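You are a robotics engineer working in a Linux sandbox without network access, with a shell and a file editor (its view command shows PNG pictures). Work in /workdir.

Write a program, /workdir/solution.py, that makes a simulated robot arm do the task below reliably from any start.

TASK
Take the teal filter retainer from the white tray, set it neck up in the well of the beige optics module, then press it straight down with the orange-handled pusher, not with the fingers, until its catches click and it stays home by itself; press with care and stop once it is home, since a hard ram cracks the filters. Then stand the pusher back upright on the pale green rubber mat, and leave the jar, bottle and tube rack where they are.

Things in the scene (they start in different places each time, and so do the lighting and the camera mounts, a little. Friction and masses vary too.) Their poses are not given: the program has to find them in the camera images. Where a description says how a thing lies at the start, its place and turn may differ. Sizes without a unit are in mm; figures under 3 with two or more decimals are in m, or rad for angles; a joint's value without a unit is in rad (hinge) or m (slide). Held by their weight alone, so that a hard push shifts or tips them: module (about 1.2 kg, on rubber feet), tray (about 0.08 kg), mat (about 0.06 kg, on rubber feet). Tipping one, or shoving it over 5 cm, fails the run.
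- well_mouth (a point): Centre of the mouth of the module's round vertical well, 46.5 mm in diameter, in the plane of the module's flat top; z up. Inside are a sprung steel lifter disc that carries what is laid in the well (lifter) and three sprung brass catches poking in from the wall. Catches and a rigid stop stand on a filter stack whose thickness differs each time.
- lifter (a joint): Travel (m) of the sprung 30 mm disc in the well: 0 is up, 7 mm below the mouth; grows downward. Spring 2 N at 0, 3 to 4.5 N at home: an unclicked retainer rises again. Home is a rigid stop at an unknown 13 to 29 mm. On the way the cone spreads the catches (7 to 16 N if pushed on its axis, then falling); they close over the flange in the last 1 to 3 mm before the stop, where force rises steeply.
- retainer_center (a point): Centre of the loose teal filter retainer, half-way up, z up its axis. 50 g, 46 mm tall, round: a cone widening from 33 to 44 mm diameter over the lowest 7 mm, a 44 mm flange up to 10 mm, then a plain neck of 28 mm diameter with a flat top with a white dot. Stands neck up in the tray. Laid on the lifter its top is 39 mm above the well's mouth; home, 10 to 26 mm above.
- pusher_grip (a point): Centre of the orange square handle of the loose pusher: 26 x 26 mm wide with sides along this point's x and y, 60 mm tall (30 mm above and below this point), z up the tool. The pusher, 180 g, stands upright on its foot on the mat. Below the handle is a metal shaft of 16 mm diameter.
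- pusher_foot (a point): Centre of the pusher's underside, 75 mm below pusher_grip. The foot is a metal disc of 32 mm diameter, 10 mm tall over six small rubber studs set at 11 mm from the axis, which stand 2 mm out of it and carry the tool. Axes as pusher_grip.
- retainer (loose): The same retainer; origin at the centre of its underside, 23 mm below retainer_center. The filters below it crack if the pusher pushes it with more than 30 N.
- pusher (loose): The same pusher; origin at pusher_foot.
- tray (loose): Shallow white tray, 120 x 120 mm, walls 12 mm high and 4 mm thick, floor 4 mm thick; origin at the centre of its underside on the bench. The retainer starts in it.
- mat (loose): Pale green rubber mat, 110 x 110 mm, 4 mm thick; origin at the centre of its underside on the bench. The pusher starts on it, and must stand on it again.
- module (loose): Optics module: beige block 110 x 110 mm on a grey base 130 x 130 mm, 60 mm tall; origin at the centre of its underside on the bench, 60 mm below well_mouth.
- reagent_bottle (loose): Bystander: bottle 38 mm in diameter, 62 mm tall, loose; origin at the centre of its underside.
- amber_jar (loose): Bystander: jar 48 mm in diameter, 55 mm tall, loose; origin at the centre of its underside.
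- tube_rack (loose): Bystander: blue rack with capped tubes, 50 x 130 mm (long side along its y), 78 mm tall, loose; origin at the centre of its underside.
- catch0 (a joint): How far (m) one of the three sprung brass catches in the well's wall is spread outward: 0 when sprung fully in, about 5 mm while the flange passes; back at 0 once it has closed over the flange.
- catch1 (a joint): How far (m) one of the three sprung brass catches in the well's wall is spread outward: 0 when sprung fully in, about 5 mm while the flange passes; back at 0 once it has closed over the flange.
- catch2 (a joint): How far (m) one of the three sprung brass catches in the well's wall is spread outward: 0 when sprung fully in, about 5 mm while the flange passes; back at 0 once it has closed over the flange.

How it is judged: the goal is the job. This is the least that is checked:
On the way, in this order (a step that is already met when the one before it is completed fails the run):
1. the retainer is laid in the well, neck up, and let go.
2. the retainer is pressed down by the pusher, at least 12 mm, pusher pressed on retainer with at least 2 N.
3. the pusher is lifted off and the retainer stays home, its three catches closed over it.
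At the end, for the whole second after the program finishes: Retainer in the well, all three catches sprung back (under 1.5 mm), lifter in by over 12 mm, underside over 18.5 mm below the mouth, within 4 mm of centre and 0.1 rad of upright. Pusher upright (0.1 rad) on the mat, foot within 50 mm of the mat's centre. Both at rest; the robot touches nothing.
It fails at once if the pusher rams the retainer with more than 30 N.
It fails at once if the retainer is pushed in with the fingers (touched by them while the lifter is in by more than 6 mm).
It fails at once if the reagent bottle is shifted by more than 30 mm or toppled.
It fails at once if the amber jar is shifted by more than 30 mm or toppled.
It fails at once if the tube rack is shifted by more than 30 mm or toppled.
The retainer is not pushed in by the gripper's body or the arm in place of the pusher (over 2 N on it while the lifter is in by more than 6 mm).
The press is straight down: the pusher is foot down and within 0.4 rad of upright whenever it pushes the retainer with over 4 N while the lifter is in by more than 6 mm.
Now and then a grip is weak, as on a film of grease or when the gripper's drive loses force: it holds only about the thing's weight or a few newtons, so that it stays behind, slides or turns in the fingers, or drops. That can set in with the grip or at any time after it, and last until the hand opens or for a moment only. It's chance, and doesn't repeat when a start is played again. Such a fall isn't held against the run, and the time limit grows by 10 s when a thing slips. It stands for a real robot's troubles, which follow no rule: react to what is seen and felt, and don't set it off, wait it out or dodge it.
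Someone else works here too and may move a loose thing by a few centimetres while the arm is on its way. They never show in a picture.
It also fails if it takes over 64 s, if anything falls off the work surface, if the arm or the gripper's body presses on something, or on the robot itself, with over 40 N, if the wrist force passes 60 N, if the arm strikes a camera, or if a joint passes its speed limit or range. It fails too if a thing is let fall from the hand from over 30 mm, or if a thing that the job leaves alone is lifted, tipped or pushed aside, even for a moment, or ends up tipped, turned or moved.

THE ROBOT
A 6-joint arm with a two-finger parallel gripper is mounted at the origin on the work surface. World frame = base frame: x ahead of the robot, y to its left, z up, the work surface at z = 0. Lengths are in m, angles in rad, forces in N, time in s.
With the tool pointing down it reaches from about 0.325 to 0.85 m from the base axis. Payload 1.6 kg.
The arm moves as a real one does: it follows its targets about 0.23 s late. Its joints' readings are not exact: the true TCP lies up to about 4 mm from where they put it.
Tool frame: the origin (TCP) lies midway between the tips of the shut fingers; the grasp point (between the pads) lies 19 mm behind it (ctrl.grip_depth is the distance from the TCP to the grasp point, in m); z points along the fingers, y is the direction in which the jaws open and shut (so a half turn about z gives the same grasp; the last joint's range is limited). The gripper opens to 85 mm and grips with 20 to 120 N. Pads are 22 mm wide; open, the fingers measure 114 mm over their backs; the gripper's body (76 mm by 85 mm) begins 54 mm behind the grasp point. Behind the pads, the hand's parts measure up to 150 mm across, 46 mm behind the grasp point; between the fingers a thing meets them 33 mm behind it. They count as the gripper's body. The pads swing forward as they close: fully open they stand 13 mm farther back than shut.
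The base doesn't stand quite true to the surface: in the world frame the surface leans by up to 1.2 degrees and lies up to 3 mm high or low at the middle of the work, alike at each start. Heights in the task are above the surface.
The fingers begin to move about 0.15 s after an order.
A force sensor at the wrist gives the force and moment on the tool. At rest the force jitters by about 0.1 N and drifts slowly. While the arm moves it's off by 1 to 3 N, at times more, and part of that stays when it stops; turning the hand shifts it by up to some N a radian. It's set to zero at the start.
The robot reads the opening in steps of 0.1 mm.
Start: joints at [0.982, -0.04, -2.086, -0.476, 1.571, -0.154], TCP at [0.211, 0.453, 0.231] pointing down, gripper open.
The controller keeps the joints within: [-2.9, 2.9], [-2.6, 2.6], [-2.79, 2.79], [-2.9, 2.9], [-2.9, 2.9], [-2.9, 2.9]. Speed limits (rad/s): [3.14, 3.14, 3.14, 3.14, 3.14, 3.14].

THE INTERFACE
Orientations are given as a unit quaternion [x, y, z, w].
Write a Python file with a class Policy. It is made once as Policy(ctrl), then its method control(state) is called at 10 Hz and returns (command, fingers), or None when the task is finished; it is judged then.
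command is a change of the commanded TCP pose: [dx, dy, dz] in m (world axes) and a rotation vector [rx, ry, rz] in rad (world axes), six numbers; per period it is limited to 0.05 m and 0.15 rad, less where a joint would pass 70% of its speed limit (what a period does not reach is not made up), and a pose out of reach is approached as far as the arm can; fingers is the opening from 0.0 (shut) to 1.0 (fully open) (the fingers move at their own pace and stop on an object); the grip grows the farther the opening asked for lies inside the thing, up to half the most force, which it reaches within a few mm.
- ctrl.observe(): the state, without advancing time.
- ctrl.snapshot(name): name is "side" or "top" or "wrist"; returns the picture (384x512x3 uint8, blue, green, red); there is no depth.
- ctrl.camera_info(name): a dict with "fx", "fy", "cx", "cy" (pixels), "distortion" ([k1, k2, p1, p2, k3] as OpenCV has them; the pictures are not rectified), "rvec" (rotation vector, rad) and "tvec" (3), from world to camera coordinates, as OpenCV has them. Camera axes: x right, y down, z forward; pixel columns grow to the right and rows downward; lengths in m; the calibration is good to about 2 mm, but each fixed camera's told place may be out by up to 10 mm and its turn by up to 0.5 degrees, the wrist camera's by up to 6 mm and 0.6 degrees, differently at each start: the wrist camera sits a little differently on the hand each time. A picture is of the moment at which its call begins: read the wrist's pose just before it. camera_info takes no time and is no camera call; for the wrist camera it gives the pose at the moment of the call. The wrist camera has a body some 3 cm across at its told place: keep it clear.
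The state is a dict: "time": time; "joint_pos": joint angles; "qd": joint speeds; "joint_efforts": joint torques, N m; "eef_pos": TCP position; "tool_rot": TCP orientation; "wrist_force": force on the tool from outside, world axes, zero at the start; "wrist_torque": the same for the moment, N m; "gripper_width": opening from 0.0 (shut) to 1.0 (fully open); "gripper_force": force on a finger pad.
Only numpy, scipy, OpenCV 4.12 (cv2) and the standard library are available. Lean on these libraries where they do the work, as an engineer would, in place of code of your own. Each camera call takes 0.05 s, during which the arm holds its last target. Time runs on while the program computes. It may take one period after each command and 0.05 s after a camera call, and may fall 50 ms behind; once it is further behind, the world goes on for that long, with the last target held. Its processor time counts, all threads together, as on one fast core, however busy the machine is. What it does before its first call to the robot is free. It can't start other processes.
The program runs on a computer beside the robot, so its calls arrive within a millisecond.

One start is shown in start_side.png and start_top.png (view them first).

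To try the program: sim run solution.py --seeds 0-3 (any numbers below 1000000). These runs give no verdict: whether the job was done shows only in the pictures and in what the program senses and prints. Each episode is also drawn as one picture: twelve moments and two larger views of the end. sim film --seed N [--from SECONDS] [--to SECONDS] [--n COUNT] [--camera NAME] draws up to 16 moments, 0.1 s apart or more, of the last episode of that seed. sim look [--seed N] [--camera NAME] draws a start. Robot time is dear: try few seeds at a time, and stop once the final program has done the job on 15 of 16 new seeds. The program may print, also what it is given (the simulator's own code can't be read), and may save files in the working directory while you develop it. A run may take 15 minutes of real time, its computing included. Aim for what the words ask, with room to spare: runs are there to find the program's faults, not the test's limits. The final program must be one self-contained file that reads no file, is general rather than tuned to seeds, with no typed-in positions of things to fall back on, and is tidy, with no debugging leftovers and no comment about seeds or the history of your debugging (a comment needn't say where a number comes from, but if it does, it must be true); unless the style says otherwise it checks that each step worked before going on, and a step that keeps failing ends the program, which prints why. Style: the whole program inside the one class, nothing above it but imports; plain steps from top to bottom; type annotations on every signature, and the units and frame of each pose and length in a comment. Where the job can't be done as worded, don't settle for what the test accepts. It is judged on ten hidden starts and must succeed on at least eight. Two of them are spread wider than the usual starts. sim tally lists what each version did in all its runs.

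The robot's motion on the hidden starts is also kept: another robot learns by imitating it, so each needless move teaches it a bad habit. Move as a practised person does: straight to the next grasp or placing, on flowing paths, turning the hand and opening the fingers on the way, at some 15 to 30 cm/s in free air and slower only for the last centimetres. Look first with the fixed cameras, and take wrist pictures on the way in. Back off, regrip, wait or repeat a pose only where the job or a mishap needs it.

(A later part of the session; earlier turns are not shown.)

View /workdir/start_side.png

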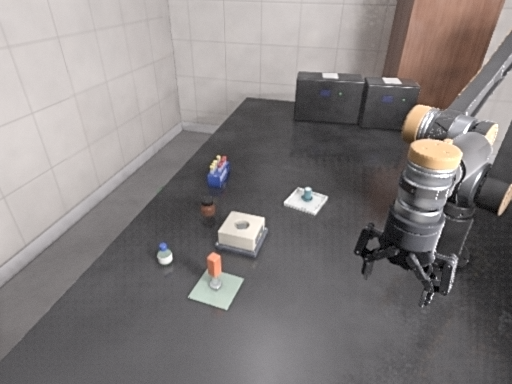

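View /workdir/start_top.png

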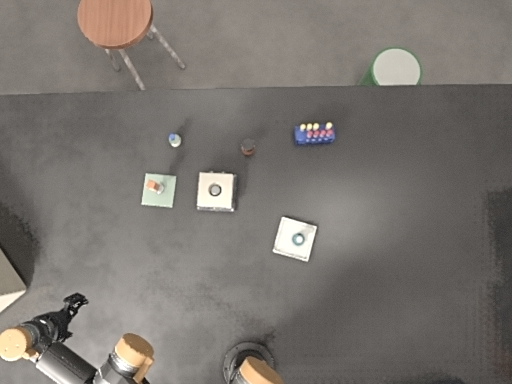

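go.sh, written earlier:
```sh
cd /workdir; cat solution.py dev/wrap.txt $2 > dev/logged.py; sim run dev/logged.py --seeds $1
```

```bash
cd /workdir && cat -n solution.py | sed -n 1,480p
```

```bash
cd /workdir && cat -n solution.py | sed -n '481,$p'
```

```bash
cd /workdir && cat dev/m7.py; cat dev/go.sh; ls dev; sim tally
```

```text
     1	from collections import deque
     2	from collections.abc import Callable, Generator, Iterator
     3	from functools import partial
     4	from types import SimpleNamespace
     5	from typing import Any
     6	
     7	import cv2
     8	import numpy as np
     9	from scipy.spatial.transform import Rotation
    10	
    11	
    12	class Policy:
    13	    """Lays the filter retainer in the module's well, presses it home with the pusher, and puts the pusher back.
    14	
    15	    Units are m, rad, s and N. A pose is a 4x4 matrix, in the world frame unless a comment says otherwise.
    16	    A thing's own frame has its origin at the centre of its underside and z up its axis.
    17	    Each step is a generator that yields one command per control period; `job` lists the steps in order.
    18	    """
    19	
    20	    Steps = Generator[np.ndarray, None, Any]
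    21	
    22	    PERIOD = 0.1  # s between commands
    23	    PICTURE_TIME = 0.05  # s that a camera call takes
    24	    TRIES = 5  # attempts at a step before giving up
    25	
    26	    # Heights in m, each in the thing's own frame.
    27	    TOP = {"retainer": 0.046, "pusher": 0.105, "module": 0.060, "mat": 0.004}
    28	    COLOURED = {"retainer": 0.020, "pusher": 0.080, "module": 0.060, "mat": 0.004}  # middle of what shows its colour
    29	    FINGERTIPS = {"retainer": 0.022, "pusher": 0.068}  # where the TCP goes when the thing stands
    30	    PINCH = {"retainer": 0.031, "pusher": 0.070}  # where the pads cross its axis when it lies on its side
    31	    LIFTER = 0.053  # module: top of the unloaded lifter
    32	    NECK = LIFTER + TOP["retainer"]  # module: top of the retainer lying on the lifter
    33	    BYSTANDERS = 0.078  # m above the bench: the tallest of them
    34	    # A thing lying on its side: height (m) of its origin above its support, and angle (rad) of its axis from vertical.
    35	    LYING = {"retainer": (0.0236, 1.79), "pusher": (0.0164, 1.60)}
    36	
    37	    # Finger openings in m.
    38	    FULL_OPENING = 0.085
    39	    OPEN = 0.060
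    40	    NARROW = 0.048
    41	    SHUT = 0.012
    42	
    43	    SPEED = 0.28  # m/s in free air
    44	    ACCELERATION = 0.7  # m/s^2
    45	    TURN_SPEED = 1.0  # rad/s
    46	    TURN_ACCELERATION = 3.0  # rad/s^2
    47	    REACH = (0.34, 0.85)  # m from the base axis
    48	
    49	    # Pressing forces in N.
    50	    CATCHES_FELT = 2.5
    51	    HOME_AFTER_CLICK = 11.0
    52	    HOME_WITHOUT_CLICK = 21.0
    53	
    54	    def __init__(self, ctrl: Any) -> None:
    55	        self.ctrl = ctrl
    56	        self.shapes = self.build_shapes()
    57	        self.rectifiers: dict[str, tuple[np.ndarray, np.ndarray]] = {}
    58	        self.state = ctrl.observe()
    59	
    60	        self.target = self.hand()  # commanded TCP pose
    61	        self.sent: deque[tuple[float, np.ndarray]] = deque(maxlen=8)  # the latest commands, each with its time (s)
    62	        self.velocity = np.zeros(3)  # m/s of the commanded TCP, world axes
    63	        self.spin = np.zeros(3)  # rad/s of the commanded TCP, world axes
    64	        self.opening = self.FULL_OPENING  # m, commanded
    65	        self.clear_height = -np.inf  # m, world z of the TCP: rise to here before moving sideways
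    66	        self.resting_force = 0.0  # N along the world's z that the wrist sensor reads in free air
    67	
    68	        self.pose: dict[str, np.ndarray] = {}  # latest pose of each thing
    69	        self.seen: dict[str, float] = {}  # s: when the wrist camera last saw each thing
    70	        self.astray: set[str] = set()  # things that are not where they should be
    71	        self.last_picture = -1.0  # s
    72	        self.camera_shift = 0.0  # m along the tool's y: correction to the wrist camera's told place
    73	
    74	        self.held: str | None = None
    75	        self.in_hand = np.eye(4)  # pose of the held thing, tool frame
    76	        self.carrying = np.eye(3)  # orientation of the hand, world frame, in which the held thing is upright
    77	        self.badly_held = False
    78	
    79	        self.laid = False  # the retainer is in the well
    80	        self.pressed_before = False
    81	        self.home = False  # the catches hold it down
    82	        self.steps = self.job()
    83	
    84	    def control(self, state: dict) -> tuple[np.ndarray, float] | None:
    85	        self.state = state
    86	        self.correct_target()
    87	        self.notice_loss()
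    88	        try:
    89	            command = next(self.steps)
    90	            self.sent.append((self.ctrl.observe()["time"], command))
    91	            return command, self.opening / self.FULL_OPENING
    92	        except StopIteration:
    93	            print("Done: the retainer is home and the pusher stands on the mat.")
    94	        except RuntimeError as reason:
    95	            print(f"Stopped: {reason}.")
    96	        return None
    97	
    98	    # ------------------------------------------------------------------ the job
    99	
   100	    def job(self) -> Steps:
   101	        self.survey()
   102	        yield from self.attempt("retainer", self.lay_in_well, self.is_laid, "the retainer will not lie in the well")
   103	        yield from self.attempt("pusher", self.press_home, self.is_home, "the retainer will not stay home")
   104	        yield from self.attempt("pusher", self.stand_on_mat, self.is_parked, "the pusher will not stand on the mat")
   105	
   106	    def survey(self) -> None:
   107	        """Finds the four things with the fixed cameras."""
   108	        for camera in ("top", "side"):
   109	            view = self.picture(camera)
   110	            for name in self.TOP:
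   111	                if name not in self.pose:
   112	                    spot = self.find_colour(name, view, np.array([0, 0, self.COLOURED[name]]), self.REACH[1])
   113	                    if spot is not None:
   114	                        self.pose[name] = self.pose_of([spot[0], spot[1], 0], Rotation.identity())
   115	                        self.locate(name, view, 0.02)
   116	            if len(self.pose) == len(self.TOP):
   117	                return
   118	        raise RuntimeError(f"the fixed cameras do not show the {', '.join(self.TOP.keys() - self.pose.keys())}")
   119	
   120	    def attempt(self, name: str, step: Callable[[], Steps], is_done: Callable[[], bool], failure: str) -> Steps:
   121	        """Takes a thing in hand and does a step with it, again if need be, until the step's check holds."""
   122	        for _ in range(self.TRIES):
   123	            if self.held != name:
   124	                yield from self.pick_up(name)
   125	            if self.held == name:
   126	                yield from step()
   127	            if name in self.astray:
   128	                yield from self.search(name)
   129	            if is_done():
   130	                return
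   131	        raise RuntimeError(failure)
   132	
   133	    def pick_up(self, name: str) -> Steps:
   134	        standing = self.pose[name][2, 2] > 0.7
   135	        self.opening = self.OPEN if standing else self.NARROW
   136	        aim = partial(self.grasp_pose, name)
   137	        yield from self.travel(aim, name, self.TOP["pusher"] + 0.035, 0.05)
   138	        if standing:
   139	            yield from self.lower(aim, name, 0.007)
   140	        else:  # on its side, so the fingertips come close to the bench
   141	            yield from self.lower(aim, name, 0.001, 0.012)
   142	        yield from self.grip(name)
   143	
   144	    def lay_in_well(self) -> Steps:
   145	        """Carries the retainer to the well and lets it go just above the lifter."""
   146	        aim = partial(self.place_pose, "module", self.LIFTER + 0.002)
   147	        yield from self.travel(aim, "module", self.BYSTANDERS + 0.01, 0.025)
   148	        if self.held:
   149	            yield from self.lower(aim, "module", 0.002)
   150	        if self.held:
   151	            yield from self.release(self.OPEN)
   152	            self.laid = self.retainer_height(self.picture("wrist")) is not None
   153	            if not self.laid:
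   154	                self.astray.add("retainer")
   155	
   156	    def is_laid(self) -> bool:
   157	        return self.laid
   158	
   159	    def press_home(self) -> Steps:
   160	        """Presses the retainer down with the pusher, and looks on the way back whether it stays down."""
   161	        aim = partial(self.place_pose, "module", self.NECK + 0.003)
   162	        yield from self.travel(aim, "module", self.NECK + 0.016, 0.012, self.should_turn_back)
   163	        if self.held and self.should_turn_back():
   164	            yield from self.stand_on_mat()
   165	        if self.held:
   166	            yield from self.lower(aim, "module", 0.004)
   167	        if not self.held:
   168	            return
   169	
   170	        at_stop = yield from self.press()
   171	        if not self.held:
   172	            return
   173	        self.check_held(self.picture("wrist"))
   174	        pressed = (self.hand() @ self.in_hand)[2, 3] - self.pose["module"][2, 3]  # m: neck's top, module frame
   175	        self.home = at_stop and pressed < self.NECK - 0.009
   176	        if self.home:
   177	            self.pose["retainer"][2, 3] = self.pose["module"][2, 3] + pressed - self.TOP["retainer"]
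   178	        if self.held and self.home and self.grip_in_doubt():  # the pusher stands firm only on a retainer that is home
   179	            yield from self.regrip()
   180	        if not self.held:
   181	            return
   182	
   183	        self.clear_height = aim()[2, 3]
   184	        self.seen.pop("retainer", None)
   185	        yield from self.travel(self.mat_pose, "mat", self.NECK + 0.012, 0.03, self.retainer_seen_again)
   186	        if self.retainer_seen_again():
   187	            neck = self.pose["retainer"][2, 3] + self.TOP["retainer"] - self.pose["module"][2, 3]  # m, module frame
   188	            self.home = at_stop and neck < self.NECK - 0.0055
   189	
   190	    def retainer_seen_again(self) -> bool:
   191	        return "retainer" in self.seen
   192	
   193	    def is_home(self) -> bool:
   194	        return self.home
   195	
   196	    def should_turn_back(self) -> bool:
   197	        """Whether the pusher sits badly in the hand and the mat is the better place to take a new grip."""
   198	        to_mat, to_module = (np.linalg.norm(self.pose[name][:2, 3] - self.target[:2, 3]) for name in ("mat", "module"))
   199	        return self.grip_in_doubt() and (to_mat < to_module or self.carrying[2, 2] > -0.95)
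   200	
   201	    def press(self) -> Steps:
   202	        """Pushes straight down until the rigid stop is felt, then eases off. Returns whether it was felt."""
   203	        lowest = self.target[2, 3] - 0.07  # m, world z: the longest travel, plus a slide of the handle to the palm
   204	        approach = 0.005 if self.pressed_before else 0.015  # m/s: a retainer already home gives no warning of the stop
   205	        self.pressed_before = True
   206	        force, peak = 0.0, 0.0  # N
   207	        clicked, at_stop = False, False
   208	        met = self.state["eef_pos"][2]  # m, world z of the TCP where the catches are first felt
   209	        while self.held and self.target[2, 3] > lowest:
   210	            before, force = force, self.state["wrist_force"][2] - self.resting_force
   211	            height = self.state["eef_pos"][2]
   212	            peak = max(peak, min(force, before))  # a single high reading may be noise
   213	            if peak < self.CATCHES_FELT:
   214	                met = height
   215	            clicked = clicked or (peak > 4 and force < peak / 2 and met - height > 0.004)
   216	            at_stop = force > (self.HOME_AFTER_CLICK if clicked else self.HOME_WITHOUT_CLICK)
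   217	            if at_stop:
   218	                break
   219	            # The arm is stiff and late, so the speed (m/s) falls as the force nears its limit.
   220	            speed = approach if max(peak, force) < self.CATCHES_FELT else np.clip(0.0006 * (23 - force), 0.0015, 0.007)
   221	            yield self.advance(np.array([0, 0, -speed]))
   222	        for speed in (0.004, 0.01, 0.01):
   223	            yield self.advance(np.array([0, 0, speed]))
   224	        return at_stop
   225	
   226	    def stand_on_mat(self) -> Steps:
   227	        """Stands the pusher on the middle of the mat, lets go and draws the hand up clear of it."""
   228	        yield from self.travel(self.mat_pose, "mat", self.NECK + 0.012, 0.03)
   229	        if self.held:
   230	            yield from self.lower(self.mat_pose, "mat", 0.001, 0.025)
   231	        if self.held:
   232	            yield from self.release(self.OPEN)
   233	            yield from self.move_to_height(self.clear_height + 0.012)
   234	            if not self.locate("pusher", self.picture("wrist")):
   235	                self.astray.add("pusher")
   236	
   237	    def is_parked(self) -> bool:
   238	        pusher = np.linalg.inv(self.pose["mat"]) @ self.pose["pusher"]  # mat frame
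   239	        return not self.held and pusher[2, 2] > np.cos(0.1) and np.linalg.norm(pusher[:3, 3]) < 0.04
   240	
   241	    # ------------------------------------------------------------------ gripping
   242	
   243	    def grip(self, name: str) -> Steps:
   244	        """Shuts the fingers on a thing, checks that they hold it, and measures how it sits in them."""
   245	        self.opening = self.SHUT
   246	        for _ in range(8):
   247	            yield self.advance(np.zeros(3))
   248	            if self.state["gripper_force"] > 20:
   249	                break
   250	        if self.state["gripper_force"] < 20 or not 0.020 < self.width() < 0.033:
   251	            yield from self.open_fingers(self.OPEN)
   252	            if not self.locate(name, self.picture("wrist")):
   253	                self.astray.add(name)
   254	            return
   255	        view = self.picture("wrist")
   256	        in_view = self.locate(name, view)
   257	        self.held, self.badly_held, self.carrying = name, False, self.target[:3, :3]
   258	        self.note_grip(np.linalg.inv(view.hand) @ self.pose[name])
   259	        # The jaws centre what they hold, so an offset along the tool's y is the camera's.
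   260	        offset = (self.in_hand @ [0, 0, self.FINGERTIPS[name] + 0.015, 1])[1]  # m
   261	        self.in_hand[1, 3] -= offset
   262	        if in_view:
   263	            self.camera_shift -= offset
   264	        self.clear_height = self.target[2, 3] + self.TOP[name] - self.FINGERTIPS[name] + 0.008
   265	
   266	    def note_grip(self, in_hand: np.ndarray) -> None:
   267	        """Records the held thing's pose in the tool frame and, if it leans, how to turn the hand to right it."""
   268	        self.in_hand = in_hand
   269	        righting = self.righting(self.carrying @ in_hand[:3, :3])
   270	        if righting.magnitude() > 0.07:
   271	            self.badly_held = True
   272	            self.carrying = righting.as_matrix() @ self.carrying
   273	        if self.carrying[2, 2] > -0.9:  # a hand that leans far stays within reach only if it leans across the arm
   274	            lean = np.arctan2(self.carrying[1, 2], self.carrying[0, 2])
   275	            yaw = np.copysign(np.pi / 2, lean) - lean
   276	            self.carrying = Rotation.from_euler("z", yaw).as_matrix() @ self.carrying
   277	
   278	    def grip_in_doubt(self) -> bool:
   279	        """Whether the held thing has moved in the fingers, or they have lost their force."""
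   280	        return self.badly_held or self.state["gripper_force"] < 10
   281	
   282	    def regrip(self) -> Steps:
   283	        """Takes a new grip on the held thing where it stands."""
   284	        name = self.held
   285	        yield from self.release(0.036)
   286	        yield from self.move_to_height(self.grasp_pose(name)[2, 3])
   287	        yield from self.grip(name)
   288	
   289	    def release(self, opening: float) -> Steps:
   290	        """Lets the held thing go by opening the fingers to `opening` (m)."""
   291	        name, self.held = self.held, None
   292	        self.pose[name] = self.hand() @ self.in_hand
   293	        self.clear_height = self.pose[name][2, 3] + self.TOP[name] + 0.008
   294	        yield from self.open_fingers(opening)
   295	
   296	    def open_fingers(self, opening: float) -> Steps:
   297	        """Opens the fingers to `opening` (m), and waits until they are well on their way."""
   298	        self.opening = opening
   299	        for _ in range(8):
   300	            yield self.advance(np.zeros(3))
   301	            if self.width() > min(opening - 0.003, 0.045):
   302	                break
   303	
   304	    def grasp_pose(self, name: str) -> np.ndarray:
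   305	        """TCP pose for gripping a thing."""
   306	        thing = self.pose[name]
   307	        bearing = np.arctan2(thing[1, 3], thing[0, 3])
   308	        if thing[2, 2] < 0.7:  # on its side: the hand leans over its top, to share out the turn that rights it
   309	            axis = np.arctan2(thing[1, 2], thing[0, 2])
   310	            side = 1 if np.cos(axis - bearing) > 0 else -1
   311	            rotation = Rotation.from_euler("xyz", [np.pi, 0.7 * side, axis + np.pi * (side < 0)])
   312	            return self.pose_of(self.point(thing, self.PINCH[name]) + rotation.apply([0, 0, 0.005]), rotation)
   313	        yaw = bearing / 2
   314	        module = self.pose["module"]
   315	        beside = (np.linalg.inv(module) @ thing)[:2, 3]  # m, module frame
   316	        if name == "pusher":  # square to the handle, by the smallest turn
   317	            face = np.arctan2(thing[1, 0], thing[0, 0])
   318	            now = np.clip(np.arctan2(self.target[1, 0], self.target[0, 0]), -1.1, 1.1)
   319	            yaw = face + np.round((now - face) / (np.pi / 2)) * np.pi / 2
   320	        elif 0.06 < np.abs(beside).max() < 0.115:  # fallen beside the module: the jaws open along its wall
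   321	            wall = np.arctan2(module[1, 0], module[0, 0]) + np.pi / 2 * np.abs(beside).argmax()
   322	            yaw = wall + np.round((bearing - wall) / np.pi) * np.pi
   323	        pads = self.point(thing, self.FINGERTIPS[name] + 0.015)
   324	        return self.pose_of(pads - [0, 0, 0.015], Rotation.from_euler("xz", [np.pi, yaw]))
   325	
   326	    def place_pose(self, support: str, height: float) -> np.ndarray:
   327	        """TCP pose that has the held thing upright on the axis of `support`, at `height` (m) in that one's frame."""
   328	        position = self.point(self.pose[support], height) - self.carrying @ self.in_hand[:3, 3]
   329	        return self.pose_of(position, Rotation.from_matrix(self.carrying))
   330	
   331	    def mat_pose(self) -> np.ndarray:
   332	        """TCP pose that stands the held pusher on the middle of the mat."""
   333	        return self.place_pose("mat", self.TOP["mat"] - 0.0005)
   334	
   335	    def width(self) -> float:
   336	        """Measured opening in m."""
   337	        return self.state["gripper_width"] * self.FULL_OPENING
   338	
   339	    # ------------------------------------------------------------------ moving
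   340	
   341	    def travel(self, aim: Callable[[], np.ndarray], watched: str, crossing: float, entry: float,
   342	               interrupted: Callable[[], bool] = bool) -> Steps:
   343	        """Flows up, across and down to just above the TCP pose `aim()`, following `watched` with the wrist camera.
   344	
   345	        The fingertips, or the held thing, cross at `crossing` (m above the bench) and come straight down for the
   346	        last `entry` (m). Ends early if `interrupted()` or if the held thing is lost.
   347	        """
   348	        load = self.held
   349	        blind = 0.0  # s spent above the goal without seeing it
   350	        for _ in range(120):
   351	            duration = self.PERIOD + (self.keep_watch(watched) if self.held == load else 0.0)
   352	            if self.held != load or interrupted():
   353	                return
   354	            goal, here = aim(), self.target[:3, 3]
   355	            across, turn = (goal[:3, 3] - here) * [1, 1, 0], self.turn_between(self.target, goal)
   356	            distance, angle = np.linalg.norm(across), np.linalg.norm(turn)
   357	            funnel = goal[2, 3] + entry  # m, world z of the TCP from which the way is straight down
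   358	            lined_up = distance < 0.007 + 0.2 * np.clip(here[2] - funnel, 0, 0.05) and angle < 0.15
   359	            if lined_up and self.state["time"] - self.seen.get(watched, -np.inf) > 1.5:
   360	                lined_up, blind = False, blind + duration
   361	            if blind > 1.0:
   362	                blind = 0.0
   363	                yield from self.search(watched)
   364	                continue
   365	            if lined_up and here[2] - goal[2, 3] < 0.008:
   366	                return
   367	
   368	            velocity = self.braking(across, self.SPEED, self.ACCELERATION, duration)
   369	            spin = self.braking(turn, self.TURN_SPEED, self.TURN_ACCELERATION, duration)
   370	            if lined_up:
   371	                self.clear_height = min(funnel, here[2] + 0.02)
   372	                descent = 0.06 if self.held and self.grip_in_doubt() else 0.18  # m/s
   373	                velocity += self.braking(np.array([0, 0, goal[2, 3] - here[2]]), descent, 0.4, duration)
   374	            else:
   375	                time_to_go = max(np.sqrt(2 * distance / self.ACCELERATION), distance / self.SPEED,
   376	                                 angle / self.TURN_SPEED, self.PERIOD)
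   377	                hanging = -(self.carrying @ self.in_hand[:3, 3])[2] if self.held else 0.0  # m below the TCP
   378	                floor = min(self.pose["module"][2, 3] + crossing + hanging, funnel + 0.2 * time_to_go)  # m, world z
   379	                floor = max(min(floor, here[2]) if distance < 0.03 else floor, funnel, self.clear_height + 0.01)
   380	                climb = self.braking(np.array([0, 0, floor - here[2]]), 0.25, self.ACCELERATION, duration)[2]
   381	                if here[2] < self.clear_height:
   382	                    velocity, spin = np.zeros(3), np.zeros(3)
   383	                else:
   384	                    self.clear_height = -np.inf
   385	                velocity[2] = max(climb, min(0.0, (funnel - here[2]) / time_to_go))
   386	
   387	            radius = np.hypot(here[0], here[1])
   388	            outward = here * [1, 1, 0] / radius
   389	            room = radius - min(self.REACH[0], np.hypot(goal[0, 3], goal[1, 3]) - 0.02)  # m
   390	            velocity += outward * max(0.0, -2.5 * room - velocity @ outward)  # skirt what is too near the base
   391	            self.resting_force += 0.25 * np.clip(self.state["wrist_force"][2] - self.resting_force, -2, 2)
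   392	            yield self.advance(velocity, spin, duration)
   393	        raise RuntimeError(f"the hand cannot get to the {watched}")
   394	
   395	    def lower(self, aim: Callable[[], np.ndarray], watched: str, tolerance: float, speed: float = 0.05) -> Steps:
   396	        """Goes down the last bit at `speed` (m/s), until within `tolerance` (m) of the TCP pose `aim()` or touching."""
   397	        load = self.held
   398	        needs_sharp_picture = watched == "module"  # those taken at speed are blurred, and out by a millimetre or two
   399	        for _ in range(20):
   400	            if self.held != load:
   401	                return
   402	            if self.state["wrist_force"][2] - self.resting_force > 5:
   403	                yield self.halt_descent()
   404	                return
   405	            error = self.hand()[:3, 3] - aim()[:3, 3]  # m
   406	            if needs_sharp_picture and np.abs(self.state["qd"]).max() < 0.15:
   407	                needs_sharp_picture = False
   408	                self.locate(watched, self.picture("wrist"))
   409	                duration = self.PERIOD + self.PICTURE_TIME
   410	            elif not needs_sharp_picture and error[2] < tolerance + 0.001 and np.linalg.norm(error[:2]) < 0.003:
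   411	                return
   412	            else:
   413	                duration = self.PERIOD + (self.keep_watch(watched) if error[2] > 0.02 else 0.0)
   414	            way = aim()[:3, 3] - self.target[:3, 3]
   415	            yield self.advance(np.clip(way / duration, -speed, speed),
   416	                               self.capped(self.turn_between(self.target, aim()) / duration, 0.4), duration)
   417	
   418	    def move_to_height(self, height: float, point_down: bool = False) -> Steps:
   419	        """Brakes and moves the TCP straight to `height` (m, world z), and waits until it is about there."""
   420	        for _ in range(30):
   421	            way = np.array([0, 0, height - self.target[2, 3]])
   422	            turn = self.righting(-self.target[:3, :3]).as_rotvec() * point_down
   423	            yield self.advance(self.braking(way, 0.2, self.ACCELERATION, self.PERIOD),
   424	                               self.braking(turn, self.TURN_SPEED, self.TURN_ACCELERATION, self.PERIOD))
   425	            if abs(self.state["eef_pos"][2] - height) < 0.004 and np.linalg.norm(np.r_[self.velocity, turn]) < 0.02:
   426	                return
   427	
   428	    def halt_descent(self) -> np.ndarray:
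   429	        """The command that takes back whatever the arm still has to go down."""
   430	        rise = np.clip(self.state["eef_pos"][2] - self.target[2, 3], 0, 0.049)  # m
   431	        self.velocity[2] = max(self.velocity[2], 0.0)
   432	        self.target[2, 3] += rise
   433	        return np.array([0, 0, rise, 0, 0, 0])
   434	
   435	    def correct_target(self) -> None:
   436	        """Keeps the record of the commanded pose true when the controller has cut a command short."""
   437	        to_come = np.zeros(6)  # m and rad, world axes: what the arm, being late, has yet to do
   438	        for time, command in self.sent:
   439	            to_come += command * np.exp(-((self.state["time"] - time) / 0.305) ** 2.4)
   440	        heading_for = self.moved(self.hand(), to_come[:3], to_come[3:])
   441	        shift, turn = heading_for[:3, 3] - self.target[:3, 3], self.turn_between(self.target, heading_for)
   442	        shift -= self.capped(shift, min(0.002 + 0.3 * np.linalg.norm(to_come[:3]), 0.006))  # less what the lag explains
   443	        turn -= self.capped(turn, 0.015 + 0.2 * np.linalg.norm(to_come[3:]))
   444	        self.target = self.moved(self.target, 0.4 * shift, 0.4 * turn)
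   445	
   446	    def advance(self, velocity: np.ndarray, spin: np.ndarray = np.zeros(3), duration: float = PERIOD) -> np.ndarray:
   447	        """The command that follows a velocity (m/s) and spin (rad/s), world axes, within the acceleration limits."""
   448	        self.velocity = self.velocity + self.capped(velocity - self.velocity, 1.5 * self.ACCELERATION * duration)
   449	        self.spin = self.spin + self.capped(spin - self.spin, 1.5 * self.TURN_ACCELERATION * duration)
   450	        shift, turn = self.capped(self.velocity * duration, 0.049), self.capped(self.spin * duration, 0.149)
   451	        self.target = self.moved(self.target, shift, turn)
   452	        return np.r_[shift, turn]
   453	
   454	    def braking(self, way: np.ndarray, top_speed: float, deceleration: float, duration: float) -> np.ndarray:
   455	        """The velocity along `way`, for the next `duration` (s), from which even braking stops at its end."""
   456	        step = deceleration * duration / 2
   457	        speed = np.sqrt(2 * deceleration * np.linalg.norm(way) + step ** 2) - step
   458	        return self.capped(way / duration, min(top_speed, speed))
   459	
   460	    @staticmethod
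   461	    def capped(vector: np.ndarray, limit: float) -> np.ndarray:
   462	        return vector * min(1.0, limit / (np.linalg.norm(vector) + 1e-12))
   463	
   464	    # ------------------------------------------------------------------ keeping track of things
   465	
   466	    def notice_loss(self) -> None:
   467	        """Fingers that have closed further than the held thing allows have lost it."""
   468	        if self.held and self.width() < 0.021:
   469	            self.give_up_load()
   470	
   471	    def give_up_load(self) -> None:
   472	        print(f"The {self.held} slipped out of the fingers.")
   473	        self.astray.add(self.held)
   474	        self.held, self.opening = None, self.OPEN
   475	
   476	    def keep_watch(self, watched: str) -> float:
   477	        """Now and then checks the held thing and `watched` in a wrist picture. Returns the time (s) this took."""
   478	        near = np.linalg.norm(self.pose[watched][:2, 3] - self.state["eef_pos"][:2]) < 0.2
   479	        if self.state["time"] - self.last_picture < 0.24 or not (near or self.held):
   480	            return 0.0
```

```text
   481	        view = self.picture("wrist")
   482	        if self.held:
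   483	            self.check_held(view)
   484	        if self.laid and "retainer" not in self.seen and self.retainer_height(view) is not None:
   485	            self.seen["retainer"] = view.time
   486	        elif near:
   487	            if watched == "pusher":
   488	                self.locate("mat", view)
   489	            self.locate(watched, view, showing=0.72 if watched == "pusher" else 0.0)  # a hidden handle's turn misleads
   490	        return self.PICTURE_TIME
   491	
   492	    def check_held(self, view: SimpleNamespace) -> None:
   493	        """Looks whether the held thing has slid or turned in the fingers, and if so records how it sits now."""
   494	        name = self.held
   495	        hidden = self.hidden_parts(view, name)
   496	        last = self.pose[name] = view.hand @ self.in_hand
   497	        pads = self.point(view.hand, -0.012)
   498	        slid = [self.moved(last, slide * last[:3, 2], np.zeros(3)) for slide in np.arange(-0.036, 0.031, 0.006)]
   499	        turned = [self.moved(last, cv2.Rodrigues(turn)[0] @ (last[:3, 3] - pads) + pads - last[:3, 3], turn)
   500	                  for turn in np.outer(np.arange(-0.9, 1, 0.12), view.hand[:3, 1])]
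   501	        doubt = np.array([0.002, 0.003, 0.002, 0.03, 0.03, 0.01])  # m and rad, tool axes
   502	        for guesses, reach in (([last], 0), (slid, 8), (turned, 8)):
   503	            guess = self.best_guess(name, view, guesses, hidden, reach)
   504	            if guess is None:
   505	                continue
   506	            pose, match = self.fit(name, view, guess, guess, doubt, hidden, view.hand[:3, :3])
   507	            if match < 0.65:
   508	                continue
   509	            if self.outline_shift(name, view, last, pose, hidden) > 2.5:
   510	                print(f"The {name} moved in the fingers.")
   511	                self.pose[name], self.badly_held = pose, True
   512	                self.note_grip(np.linalg.inv(view.hand) @ pose)
   513	            return
   514	        if self.state["gripper_force"] < 1:  # neither seen nor felt
   515	            self.give_up_load()
   516	
   517	    def retainer_height(self, view: SimpleNamespace) -> float | None:
   518	        """Height (m, module frame) of the retainer's underside if its top shows on the well's axis, else None."""
   519	        self.locate("module", view)
   520	        module = self.pose["module"]
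   521	        hidden = self.hidden_parts(view, "cap")
   522	        guesses = [self.moved(module, height * module[:3, 2], np.zeros(3)) for height in np.arange(0.024, 0.056, 0.004)]
   523	        guess = self.best_guess("cap", view, guesses, hidden, 4)
   524	        if guess is None or self.share_in_view("cap", view, guess, hidden) < 0.65:
   525	            return None
   526	        on_axis = self.moved(module, (guess[2, 3] - module[2, 3]) * module[:3, 2], np.zeros(3))
   527	        pose, match = self.fit("cap", view, guess, on_axis, np.array([0.001, 0.001, 0.02, 0.003, 0.003, 0.01]), hidden)
   528	        seat = (np.linalg.inv(module) @ pose)[:3, 3]  # m, module frame
   529	        if match < 0.65 or np.hypot(seat[0], seat[1]) > 0.004 or seat[2] > self.LIFTER + 0.005:
   530	            return None
   531	        self.pose["retainer"] = pose
   532	        return float(seat[2])
   533	
   534	    def search(self, name: str) -> Steps:
   535	        """Looks for a thing that is out of place until it shows at rest: from here, then from higher and from afar."""
   536	        self.astray.add(name)
   537	        yield self.halt_descent()
   538	        before = np.full(2, np.inf)  # m, world xy: where the wrist camera last showed it
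   539	        for look in range(15):
   540	            view = self.picture("wrist")
   541	            if name == "retainer" and self.retainer_height(view) is not None:
   542	                self.laid = True
   543	                break
   544	            if self.locate(name, view, 0.25):
   545	                if np.linalg.norm(self.pose[name][:2, 3] - before) < 0.003:
   546	                    break
   547	                before = self.pose[name][:2, 3]
   548	            elif look > 3 and self.locate(name, self.picture("side" if look % 3 == 0 else "top"), 0.4):
   549	                break
   550	            if look == 2:
   551	                yield from self.move_to_height(max(self.target[2, 3], self.pose["module"][2, 3] + 0.2), not self.held)
   552	            yield self.advance(np.zeros(3))
   553	        else:
   554	            raise RuntimeError(f"the {name} cannot be found")
   555	        self.astray.remove(name)
   556	        self.clear_height = self.pose[name][2, 3] + self.TOP[name] + 0.008
   557	
   558	    def locate(self, name: str, view: SimpleNamespace, radius: float = 0.09, showing: float = 0.0) -> bool:
   559	        """Looks for a thing within `radius` (m) of where it was last seen, and updates its pose if it is found.
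   560	
   561	        `showing` is the share of its outline that must be in clear view.
   562	        """
   563	        hidden = self.hidden_parts(view, name)
   564	        best, to_beat = None, 0.7 if name in self.astray and view.camera != "wrist" else 0.6  # share of the outline that lies on edges
   565	        for guesses, reach in self.guesses(name, view, radius, hidden):
   566	            guess = self.best_guess(name, view, guesses, hidden, reach)
   567	            if guess is None or self.share_in_view(name, view, guess, hidden) < showing:
   568	                continue
   569	            pose, match = self.fit(name, view, guess, *self.expectation(name, view, guess), hidden)
   570	            if match > to_beat:
   571	                best, to_beat = pose, match + 0.1
   572	            if match > 0.74:
   573	                break
   574	        if best is None:
   575	            return False
   576	        if name == "module" and self.laid:
   577	            self.pose["retainer"] = self.moved(self.pose["retainer"], (best - self.pose[name])[:3, 3], np.zeros(3))
   578	        self.pose[name] = best
   579	        if view.camera == "wrist":
   580	            self.seen[name] = view.time
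   581	        return True
   582	
   583	    def guesses(self, name: str, view: SimpleNamespace, radius: float,
   584	                hidden: list[np.ndarray]) -> Iterator[tuple[list[np.ndarray], int]]:
   585	        """Ever wider sets of poses that a thing may have, each with the pixels by which they may be off."""
   586	        last = self.pose[name]
   587	        centre = self.point(last, self.COLOURED[name])
   588	        nearby = []
   589	        if name not in self.astray:
   590	            yaws = (0.0, -0.15, 0.15) if name == "pusher" else (0.0,)
   591	            nearby = [self.moved(last, np.zeros(3), yaw * last[:3, 2]) for yaw in yaws]
   592	            if name in self.seen:
   593	                yield nearby, 2
   594	        elif name in self.LYING:
   595	            centre[2] = self.pose["module"][2, 3] + 0.04
   596	        spot = self.find_colour(name, view, centre, radius)
   597	        yield nearby + ([] if spot is None else self.resting_poses(name, view, spot)), 10
   598	        if name == "module" and self.share_in_view(name, view, last, hidden) > 0.4:  # its colour is a weak clue
   599	            shifts = np.mgrid[-2:3, -2:3, :1].reshape(3, -1).T * 0.018  # m
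   600	            yield [self.moved(last, shift, yaw * last[:3, 2]) for shift in shifts for yaw in (0.0, -0.14, 0.14)
   601	                   if np.linalg.norm(shift) < 0.045], 12
   602	
   603	    def expectation(self, name: str, view: SimpleNamespace, guess: np.ndarray) -> tuple[np.ndarray, np.ndarray]:
   604	        """The pose that a thing resting near `guess` should have, and the doubt of it (m and rad, world axes)."""
   605	        expected, doubt = guess.copy(), np.array([0.05, 0.05, 0.008, 0.2, 0.2, 0.3])
   606	        if not self.may_have_fallen(name):
   607	            expected[:3, :3] = self.righting(guess[:3, :3]).as_matrix() @ guess[:3, :3]
   608	            expected[2, 3], doubt[2:5] = self.pose[name][2, 3], (0.003 if name in self.seen else 0.008, 0.02, 0.02)
   609	        if name == "pusher" and guess[2, 2] > 0.98 and "mat" in self.seen and view.camera == "wrist":
   610	            on_mat = (np.linalg.inv(self.pose["mat"]) @ guess)[:3, 3]  # m, mat frame
   611	            if np.abs(on_mat[:2]).max() < 0.055:
   612	                expected[2, 3], doubt[2] = self.pose["mat"][2, 3] + self.TOP["mat"], 0.0007
   613	        return expected, doubt
   614	
   615	    def may_have_fallen(self, name: str) -> bool:
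   616	        return name in self.LYING and (name in self.astray or self.pose[name][2, 2] < 0.98)
   617	
   618	    def resting_poses(self, name: str, view: SimpleNamespace, spot: np.ndarray) -> list[np.ndarray]:
   619	        """Poses in which a thing at rest would show its colour at the world point `spot`."""
   620	        yaws = [0.0] if name == "retainer" else np.radians(np.arange(0, 90, 10))
   621	        attitudes = [(0.0, Rotation.from_euler("z", yaw)) for yaw in yaws]  # m of the origin above its support, and turn
   622	        supports = [self.pose[name][2, 3]]  # m, world z
   623	        if self.may_have_fallen(name):
   624	            lift, tilt = self.LYING[name]
   625	            attitudes += [(lift, Rotation.from_euler("yz", [tilt, yaw])) for yaw in np.radians(np.arange(0, 360, 12))]
   626	            module = self.pose["module"]
   627	            supports = [module[2, 3] + 0.002]
   628	            if np.linalg.norm(spot[:2] - module[:2, 3]) < 0.13:
   629	                supports.append(module[2, 3] + self.TOP["module"])
   630	                if name == "pusher":
   631	                    supports.append(self.pose["retainer"][2, 3] + self.TOP["retainer"])
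   632	        poses = []
   633	        for support in supports:
   634	            for lift, rotation in attitudes:
   635	                arm = rotation.apply([0, 0, self.COLOURED[name]])  # m from the origin to the colour, world axes
   636	                along_ray = (support + lift + arm[2] - view.eye[2]) / (spot[2] - view.eye[2])
   637	                poses.append(self.pose_of(view.eye + along_ray * (spot - view.eye) - arm, rotation))
   638	        return poses
   639	
   640	    # ------------------------------------------------------------------ seeing
   641	
   642	    def picture(self, camera: str) -> SimpleNamespace:
   643	        """Takes a picture; returns it rectified, with its edges, its 3x4 projection and the TCP pose at that moment."""
   644	        state = self.ctrl.observe()
   645	        info = self.ctrl.camera_info(camera)
   646	        image = self.ctrl.snapshot(camera)
   647	        hand = self.pose_of(state["eef_pos"], Rotation.from_quat(state["tool_rot"]))
   648	        lens = np.array([[info["fx"], 0, info["cx"]], [0, info["fy"], info["cy"]], [0, 0, 1]])
   649	        if camera not in self.rectifiers:
   650	            self.rectifiers[camera] = cv2.initUndistortRectifyMap(
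   651	                lens, np.asarray(info["distortion"]), None, lens, image.shape[1::-1], cv2.CV_16SC2)
   652	        image = cv2.remap(image, *self.rectifiers[camera], cv2.INTER_LINEAR, borderMode=cv2.BORDER_REPLICATE)
   653	        image = image.astype(np.float32)
   654	        mount = np.linalg.inv(self.pose_of(info["tvec"], Rotation.from_rotvec(info["rvec"])))  # pose of the camera
   655	        if camera == "wrist":
   656	            mount[:3, 3] += self.camera_shift * hand[:3, 1]
   657	            self.last_picture = state["time"]
   658	        grey = np.median(image[::8, ::8].reshape(-1, 3), axis=0) + 1  # the bench, which fills most of the picture
   659	        smooth = cv2.GaussianBlur(image, (0, 0), 0.8)
   660	        return SimpleNamespace(
   661	            camera=camera, time=state["time"], hand=hand, width=state["gripper_width"] * self.FULL_OPENING,
   662	            image=image, border=5, white_balance=grey.mean() / grey, eye=mount[:3, 3], matrix=lens @ np.linalg.inv(mount)[:3],
   663	            dx=cv2.Sobel(smooth, -1, 1, 0, scale=1 / 8), dy=cv2.Sobel(smooth, -1, 0, 1, scale=1 / 8))
   664	
   665	    def find_colour(self, name: str, view: SimpleNamespace, centre: np.ndarray, radius: float) -> np.ndarray | None:
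   666	        """The world point, level with `centre` and within `radius` (m) of it, that looks most like the thing."""
   667	        cell = 0.003  # m per pixel of the plan view
   668	        steps = cell * np.arange(-int((radius + 0.06) / cell), int((radius + 0.06) / cell) + 1)
   669	        xs, ys = centre[0] + steps, centre[1] + steps
   670	        xs = xs[xs > 0.2]
   671	        if len(xs) < 36:
   672	            return None
   673	        plan_to_world = np.array([[cell, 0, xs[0]], [0, cell, ys[0]], [0, 0, centre[2]], [0, 0, 1]])
   674	        plan = cv2.warpPerspective(view.image, view.matrix @ plan_to_world, (len(xs), len(ys)),
   675	                                   flags=cv2.INTER_LINEAR | cv2.WARP_INVERSE_MAP)
   676	        blue, green, red = cv2.split(cv2.GaussianBlur(plan, (0, 0), 1.0) * view.white_balance)
   677	        teal = cv2.GaussianBlur(np.maximum(np.minimum(green, blue) - red - np.abs(blue - green), 0), (0, 0), 0.012 / cell)
   678	        if name == "retainer":
   679	            score = teal / 4
   680	        elif name == "pusher":
   681	            orange = np.clip(np.minimum(red - green, 2 * (green - blue)), 0, 60)
   682	            score = cv2.GaussianBlur(orange, (0, 0), 0.01 / cell) / 12
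   683	            if view.camera != "wrist":  # the arm's covers are much the same colour, but larger
   684	                score -= cv2.blur(orange, (int(0.1 / cell),) * 2) / 6
   685	        elif name == "mat":
   686	            score = cv2.GaussianBlur(np.clip(green - np.maximum(red, blue), 0, 8), (0, 0), 0.035 / cell) / 2
   687	        else:  # a bright beige face with a dark ring in its middle
   688	            ring = np.hypot(*np.mgrid[-17:18, -17:18]) * cell  # m from the well's centre
   689	            template = np.select([ring < 0.014, ring < 0.023], [0.6, 0.0], 1.0).astype(np.float32)
   690	            shape = np.pad(cv2.matchTemplate(green, template, cv2.TM_CCOEFF_NORMED), 17)
   691	            beige = cv2.GaussianBlur(np.clip(np.minimum(red, green) - blue, 0, 12), (0, 0), 0.03 / cell)
   692	            score = 2 * shape + beige / 6 - teal / 10 * (view.camera != "wrist" and not self.laid)
   693	        x, y = np.meshgrid(xs, ys)
   694	        score = score * ((np.hypot(x - centre[0], y - centre[1]) < radius) & (np.hypot(x, y) < self.REACH[1]) & (x > 0.25))
   695	        best = score.argmax()
   696	        return np.array([x.flat[best], y.flat[best], centre[2]]) if score.flat[best] > 1 else None
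   697	
   698	    def best_guess(self, name: str, view: SimpleNamespace, guesses: list[np.ndarray], hidden: list[np.ndarray],
   699	                   reach: int = 10) -> np.ndarray | None:
   700	        """Slides each guessed pose's outline by up to `reach` pixels; returns the pose that lies best on the edges."""
   701	        shifts = np.mgrid[-reach:reach + 1:2, -reach:reach + 1:2].reshape(2, -1).T * (1 if view.camera == "wrist" else 0.5)
   702	        best, best_score = None, 0.0
   703	        for guess in guesses:
   704	            points, pixels, normals, orange = self.outline(name, view, guess, hidden, 50)
   705	            if not len(points):
   706	                continue
   707	            strength = self.edge_strength(view, pixels + shifts[:, None], normals, orange)
   708	            score = np.sqrt(np.minimum(strength, 25)).sum(axis=1) / (len(points) + 5)
   709	            if score.max() > best_score:
   710	                motion = self.pixel_motion(view, points.mean(axis=0, keepdims=True))[0]
   711	                best_score = score.max()
   712	                best = self.moved(guess, np.linalg.pinv(motion) @ shifts[score.argmax()], np.zeros(3))
   713	        return best
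   714	
   715	    def fit(self, name: str, view: SimpleNamespace, pose: np.ndarray, expected: np.ndarray, doubt: np.ndarray,
   716	            hidden: list[np.ndarray], axes: np.ndarray = np.eye(3)) -> tuple[np.ndarray, float]:
   717	        """Moves `pose` until the thing's outline lies on the picture's edges; returns it and the share that does.
   718	
   719	        `doubt` is how far the pose may be from `expected`: m along and rad about the columns of `axes`.
   720	        """
   721	        match = 0.0
   722	        for reach in (4.0, 3.0, 2.0, 2.0):  # pixels searched on either side of the outline
   723	            points, pixels, normals, orange = self.outline(name, view, pose, hidden, 140)
   724	            if not len(points):
   725	                return pose, 0.0
   726	            offsets = np.arange(-reach, reach + 0.1, 0.25)
   727	            strength = self.edge_strength(view, pixels + offsets[:, None, None] * normals, normals, orange)
   728	            peak = np.argmax(strength * np.exp(-0.5 * (offsets[:, None] / (1.5 * reach)) ** 2), axis=0)
   729	            found = (peak > 0) & (peak < len(offsets) - 1) & (strength.max(axis=0) > 3)
   730	            weight = found * np.minimum(strength.max(axis=0) / 15, 1) / 1.5
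   731	            error = offsets[peak]
   732	            match = np.mean(found & (np.abs(error) < 1.1))
   733	            along = np.einsum("ni,nij->nj", normals, self.pixel_motion(view, points))
   734	            jacobian = np.hstack([along @ axes, np.cross(points - pose[:3, 3], along) @ axes])
   735	            back = np.r_[(expected[:3, 3] - pose[:3, 3]) @ axes, self.turn_between(pose, expected) @ axes]
   736	            change = np.zeros(6)
   737	            for _ in range(4):  # reweighted, so that shadows and reflections lose their pull
   738	                robust = weight / np.sqrt(1 + ((error - jacobian @ change) / (0.25 * reach)) ** 2)
   739	                change = np.linalg.lstsq(np.vstack([jacobian * robust[:, None], np.diag(1 / doubt)]),
   740	                                         np.r_[error * robust, back / doubt], rcond=None)[0]
   741	            pose = self.moved(pose, axes @ change[:3], axes @ change[3:])
   742	        return pose, float(match)
   743	
   744	    def outline(self, name: str, view: SimpleNamespace, pose: np.ndarray, hidden: list[np.ndarray],
   745	                count: int) -> tuple[np.ndarray, np.ndarray, np.ndarray, np.ndarray]:
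   746	        """The visible ones of `count` samples of a thing's outline, or none if too little of it shows.
   747	
   748	        Returns their world points, pixels, outward normals in the picture, and whether they edge the orange handle.
   749	        """
   750	        parts = [self.silhouette(view, pose, part) for part in self.shapes[name]]
   751	        spacing = sum(cv2.arcLength(hull, True) for _, hull in parts) / count  # pixels
   752	        covers, samples = list(hidden), []
   753	        for corners, hull in parts:
   754	            sides = np.roll(hull, -1, axis=0) - hull
   755	            lengths = np.linalg.norm(sides, axis=1) + 1e-9
   756	            ends = np.cumsum(lengths)
   757	            marks = np.arange(0, ends[-1], max(spacing, 1.0))
   758	            side = np.searchsorted(ends[:-1], marks)
   759	            share = (1 - (ends[side] - marks) / lengths[side])[:, None]
   760	            points = corners[side] * (1 - share) + np.roll(corners, -1, axis=0)[side] * share
   761	            pixels = self.project(view, points)
   762	            visible = np.all((pixels > view.border) & (pixels < np.array(view.image.shape[1::-1]) - view.border), axis=1)
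   763	            for cover in covers:
   764	                visible &= [cv2.pointPolygonTest(cover, pixel, True) < -1.5 for pixel in pixels.tolist()]
   765	            normals = sides[side][:, ::-1] * [1, -1] / lengths[side, None]
   766	            orange = np.full(len(points), name == "pusher" and not samples)
   767	            samples.append(np.c_[points, pixels, normals, orange][visible])
   768	            if name != "module" or len(samples) > 2:  # the lifter and the mouth hide nothing
   769	                covers.append(hull)
   770	        kept = np.vstack(samples)
   771	        if len(kept) < (0.2 if name == self.held else 0.27) * min(count, count * spacing):
   772	            kept = kept[:0]
   773	        return kept[:, :3], kept[:, 3:5], kept[:, 5:7], kept[:, 7] > 0
   774	
   775	    def outline_shift(self, name: str, view: SimpleNamespace, before: np.ndarray, after: np.ndarray,
   776	                      hidden: list[np.ndarray]) -> float:
   777	        """Pixels by which the most telling part of a thing's visible outline moves between two poses."""
   778	        points, pixels, normals, _ = self.outline(name, view, after, hidden, 140)
   779	        back = before @ np.linalg.inv(after)
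   780	        shifts = np.sum((self.project(view, points @ back[:3, :3].T + back[:3, 3]) - pixels) * normals, axis=1)
   781	        return float(np.percentile(np.abs(shifts), 85)) if len(points) else 0.0
   782	
   783	    def share_in_view(self, name: str, view: SimpleNamespace, pose: np.ndarray, hidden: list[np.ndarray]) -> float:
   784	        """The share of a thing's outline that is neither out of the picture nor behind something else."""
   785	        unbounded = SimpleNamespace(**{**vars(view), "border": -np.inf})
   786	        whole = len(self.outline(name, unbounded, pose, [], 50)[0])
   787	        return len(self.outline(name, view, pose, hidden, 50)[0]) / max(whole, 1)
   788	
   789	    def hidden_parts(self, view: SimpleNamespace, name: str) -> list[np.ndarray]:
   790	        """Pixel polygons of what stands between the camera and a thing: the hand, its load, the laid retainer."""
   791	        hulls = []
   792	        if view.camera == "wrist":
   793	            inner = view.width / 2
   794	            # Half the depth, y and z in m, tool frame: a pad and the links behind it, and the palm.
   795	            finger = [(0.012, inner, 0.001), (0.012, inner + 0.012, 0.001), (0.018, inner, -0.06), (0.018, 0.075, -0.06)]
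   796	            palm = [(0.015, -0.05, -0.078), (0.015, 0.05, -0.078), (0.015, 0.0, -0.1)]
   797	            for corners, side in ((finger, -1), (finger, 1), (palm, 1)):
   798	                part = np.array([[sign * depth, side * y, z] for sign in (-1, 1) for depth, y, z in corners])
   799	                hulls.append(self.silhouette(view, view.hand, part)[1])
   800	        for other in {self.held, "retainer" if name == "module" and self.laid else None} - {name, None}:
   801	            pose = view.hand @ self.in_hand if other == self.held else self.pose[other]
   802	            hulls += [self.silhouette(view, pose, part)[1] for part in self.shapes[other]]
   803	        return hulls
   804	
   805	    def silhouette(self, view: SimpleNamespace, pose: np.ndarray, part: np.ndarray) -> tuple[np.ndarray, np.ndarray]:
   806	        """World points and pixels of the corners of a convex part's outline."""
   807	        points = part @ pose[:3, :3].T + pose[:3, 3]
   808	        pixels = self.project(view, points).astype(np.float32)
   809	        corners = cv2.convexHull(pixels, returnPoints=False).ravel()
   810	        return points[corners], pixels[corners]
   811	
   812	    @staticmethod
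   813	    def edge_strength(view: SimpleNamespace, pixels: np.ndarray, normals: np.ndarray, orange: np.ndarray) -> np.ndarray:
   814	        """Colour change per pixel along `normals` (n x 2) at `pixels` (m x n x 2).
   815	
   816	        Samples marked `orange` count only where orange gives way to another colour.
   817	        """
   818	        where = pixels.astype(np.float32)
   819	        across = (cv2.remap(view.dx, where, None, cv2.INTER_CUBIC) * normals[:, :1]
   820	                  + cv2.remap(view.dy, where, None, cv2.INTER_CUBIC) * normals[:, 1:])
   821	        orange_ends = np.clip(across @ [0.5, 0.5, -1] / 4, 0, 1)
   822	        return np.sqrt(np.einsum("mnc,mnc->mn", across, across) / 3) * np.where(orange, orange_ends, 1)
   823	
   824	    @staticmethod
   825	    def project(view: SimpleNamespace, points: np.ndarray) -> np.ndarray:
   826	        """Pixels of world points."""
   827	        rays = points @ view.matrix[:, :3].T + view.matrix[:, 3]
   828	        return rays[:, :2] / np.maximum(rays[:, 2:], 0.01)
   829	
   830	    def pixel_motion(self, view: SimpleNamespace, points: np.ndarray) -> np.ndarray:
   831	        """Pixels per m that each world point moves in the picture: n x 2 x 3."""
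   832	        depth = points @ view.matrix[2, :3] + view.matrix[2, 3]
   833	        return (view.matrix[:2, :3] - self.project(view, points)[:, :, None] * view.matrix[2, :3]) / depth[:, None, None]
   834	
   835	    @staticmethod
   836	    def build_shapes() -> dict[str, list[np.ndarray]]:
   837	        """Each thing as convex parts from the top down, each part as points in m in the thing's own frame."""
   838	        angles = np.radians(np.arange(5, 360, 10))
   839	        circle = np.c_[np.cos(angles), np.sin(angles)]
   840	
   841	        def rings(*levels: tuple[float, float, float]) -> np.ndarray:
   842	            """Level rounded squares, each given as (half its width, corner radius, height) in mm."""
   843	            return np.vstack([np.c_[np.sign(circle) * (half - corner) + circle * corner, np.full(len(circle), z)]
   844	                              for half, corner, z in levels]) / 1000
   845	
   846	        # Sizes are as the edges show in wrist pictures, which is within a bevel of the nominal ones.
   847	        dot = rings((9.6, 9.6, 46))
   848	        return {
   849	            "retainer": [dot,
   850	                         rings((13.75, 13.75, 46), (13.75, 13.75, 10)),  # neck
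   851	                         rings((21.7, 21.7, 10), (21.7, 21.7, 7), (16.3, 16.3, 0))],  # flange and cone
   852	            "cap": [dot, rings((13.75, 13.75, 46))],  # what still shows of the retainer deep in the well
   853	            "pusher": [rings((11.5, 1, 105), (13, 2.5, 103), (13, 2.5, 47), (11.5, 1, 45)),  # handle
   854	                       rings((8, 8, 45), (8, 8, 12)),  # shaft
   855	                       rings((15.8, 15.8, 12), (15.8, 15.8, 2))],  # foot
   856	            "module": [rings((15, 15, 53)),  # lifter
   857	                       rings((23.8, 23.8, 60)),  # mouth
   858	                       rings((55.1, 1, 59.5)),  # top face
   859	                       rings((55.1, 1, 16))],  # where the block meets its base
   860	            "mat": [rings((54.7, 1, 4))],
   861	        }
   862	
   863	    # ------------------------------------------------------------------ poses
   864	
   865	    def hand(self) -> np.ndarray:
   866	        """Measured TCP pose."""
   867	        return self.pose_of(self.state["eef_pos"], Rotation.from_quat(self.state["tool_rot"]))
   868	
   869	    @staticmethod
   870	    def pose_of(position: Any, rotation: Rotation) -> np.ndarray:
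   871	        """The pose with this position (m) and orientation."""
   872	        pose = np.eye(4)
   873	        pose[:3, :3], pose[:3, 3] = rotation.as_matrix(), position
   874	        return pose
   875	
   876	    @staticmethod
   877	    def point(pose: np.ndarray, height: float) -> np.ndarray:
   878	        """The world point `height` (m) along a pose's z axis."""
   879	        return pose[:3, 3] + height * pose[:3, 2]
   880	
   881	    @staticmethod
   882	    def moved(pose: np.ndarray, shift: np.ndarray, turn: np.ndarray) -> np.ndarray:
   883	        """The pose shifted (m) and turned about its own origin (rotation vector), both in world axes."""
   884	        result = pose.copy()
   885	        result[:3, :3] = cv2.Rodrigues(turn)[0] @ pose[:3, :3]
   886	        result[:3, 3] += shift
   887	        return result
   888	
   889	    @staticmethod
   890	    def turn_between(start: np.ndarray, end: np.ndarray) -> np.ndarray:
   891	        """Rotation vector, world axes, that turns one pose into another."""
   892	        return cv2.Rodrigues(end[:3, :3] @ start[:3, :3].T)[0].ravel()
   893	
   894	    @staticmethod
   895	    def righting(orientation: np.ndarray) -> Rotation:
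   896	        """The smallest turn, world axes, that stands a thing with this 3x3 orientation upright."""
   897	        return Rotation.align_vectors([0, 0, 1], orientation[:, 2])[0]
```

```text
import sys;sys.path.insert(0,'dev')
from off import *
for r,a,b in((21,10.5,17),(15,12,21),(16,15.5,17),(25,0,16),(24,0,15),(23,27,45),*[(r,0,99) for r in (2,3,5,6,7,8,9,10,11)]):
    log,pics,fits=pickle.load(open(f'dev/r{r}.pkl','rb'));c=C();c.set(pics[0]);P=Policy(c);SH=[];P.outline_shift=lambda *a:(SH.append(Policy.outline_shift(P,*a)),SH[-1])[1];t=np.array([l[0]['time'] for l in log]);print('run',r);done=set();cur=None
    for k,n,pose,m,held,hand,sh in fits:
        tt=pics[k][2]['time']
        if held!=n or k in done or not a<tt<b: continue
        done.add(k);j=np.searchsorted(t,tt-.06)-1
        if cur!=held or log[j][3].endswith('grip'): P.in_hand=log[j][7];P.carrying=hand[:3,:3];cur=held
        c.set(pics[k]);P.state=pics[k][2];P.held=held;P.camera_shift=sh;o=P.in_hand;t0=time.time();P.check_held(P.picture("wrist"))
        if P.in_hand is not o or time.time()-t0>.04: print('  ',round(tt,2),P.in_hand[:3,3]*1000,P.in_hand[:2,2]*57,round(time.time()-t0,3))
    print('   shifts',np.sort(SH)[-4:])
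cd /workdir; cat solution.py dev/wrap.txt $2 > dev/logged.py; sim run dev/logged.py --seeds $1
a.png
an.py
b.png
c.png
go.sh
inj.txt
inj2.txt
inj_now.txt
job.txt
lag.py
logged.py
logged2.py
m1.py
m2.py
m3.py
m4.py
m5.py
m6.py
m7.py
off.py
old.py
p0.pkl
probe.py
probe2.py
r0.pkl
r1.pkl
r10.pkl
r11.pkl
r12.pkl
r13.pkl
r14.pkl
r15.pkl
r16.pkl
r17.pkl
r18.pkl
r19.pkl
r2.pkl
r20.pkl
r21.pkl
r22.pkl
r23.pkl
r24.pkl
r25.pkl
r3.pkl
r4.pkl
r5.pkl
r6.pkl
r7.pkl
r8.pkl
r9.pkl
sheet.py
start0.pkl
start1.pkl
sum.py
v.py
v2.py
v3.py
v4.py
wrap.txt
version 1, dev/probe.py: 2 runs, on seeds 0-1; peak wrist force 0 N, highest fall 0 mm, largest shift of a thing to be left alone 0 mm
version 2, dev/probe2.py: 1 runs, on seeds 0; peak wrist force 0 N, highest fall 0 mm, largest shift of a thing to be left alone 0 mm
version 3, dev/probe2.py: 1 runs, on seeds 0; peak wrist force 5 N, highest fall 0 mm, largest shift of a thing to be left alone 0 mm
version 4, dev/logged.py: 2 runs, on seeds 0-1; peak wrist force 23 N, highest fall 2 mm, largest shift of a thing to be left alone 0 mm
version 5, dev/logged.py: 4 runs, on seeds 1-4; peak wrist force 18 N, highest fall 3 mm, largest shift of a thing to be left alone 0 mm
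version 6, dev/logged.py: 6 runs, on seeds 3-8; peak wrist force 19 N, highest fall 1 mm, largest shift of a thing to be left alone 0 mm
version 7, dev/logged.py: 4 runs, on seeds 0-3; peak wrist force 23 N, highest fall 82 mm, largest shift of a thing to be left alone 0 mm
version 8, dev/logged.py: 8 runs, on seeds 4-11; peak wrist force 64 N, highest fall 89 mm, largest shift of a thing to be left alone 1 mm
version 9, dev/logged.py: 1 runs, on seeds 4; peak wrist force 13 N, highest fall 0 mm, largest shift of a thing to be left alone 0 mm
version 10, dev/logged2.py: 1 runs, on seeds 10; peak wrist force 16 N, highest fall 89 mm, largest shift of a thing to be left alone 0 mm
The program as it stands hasn't run.
```

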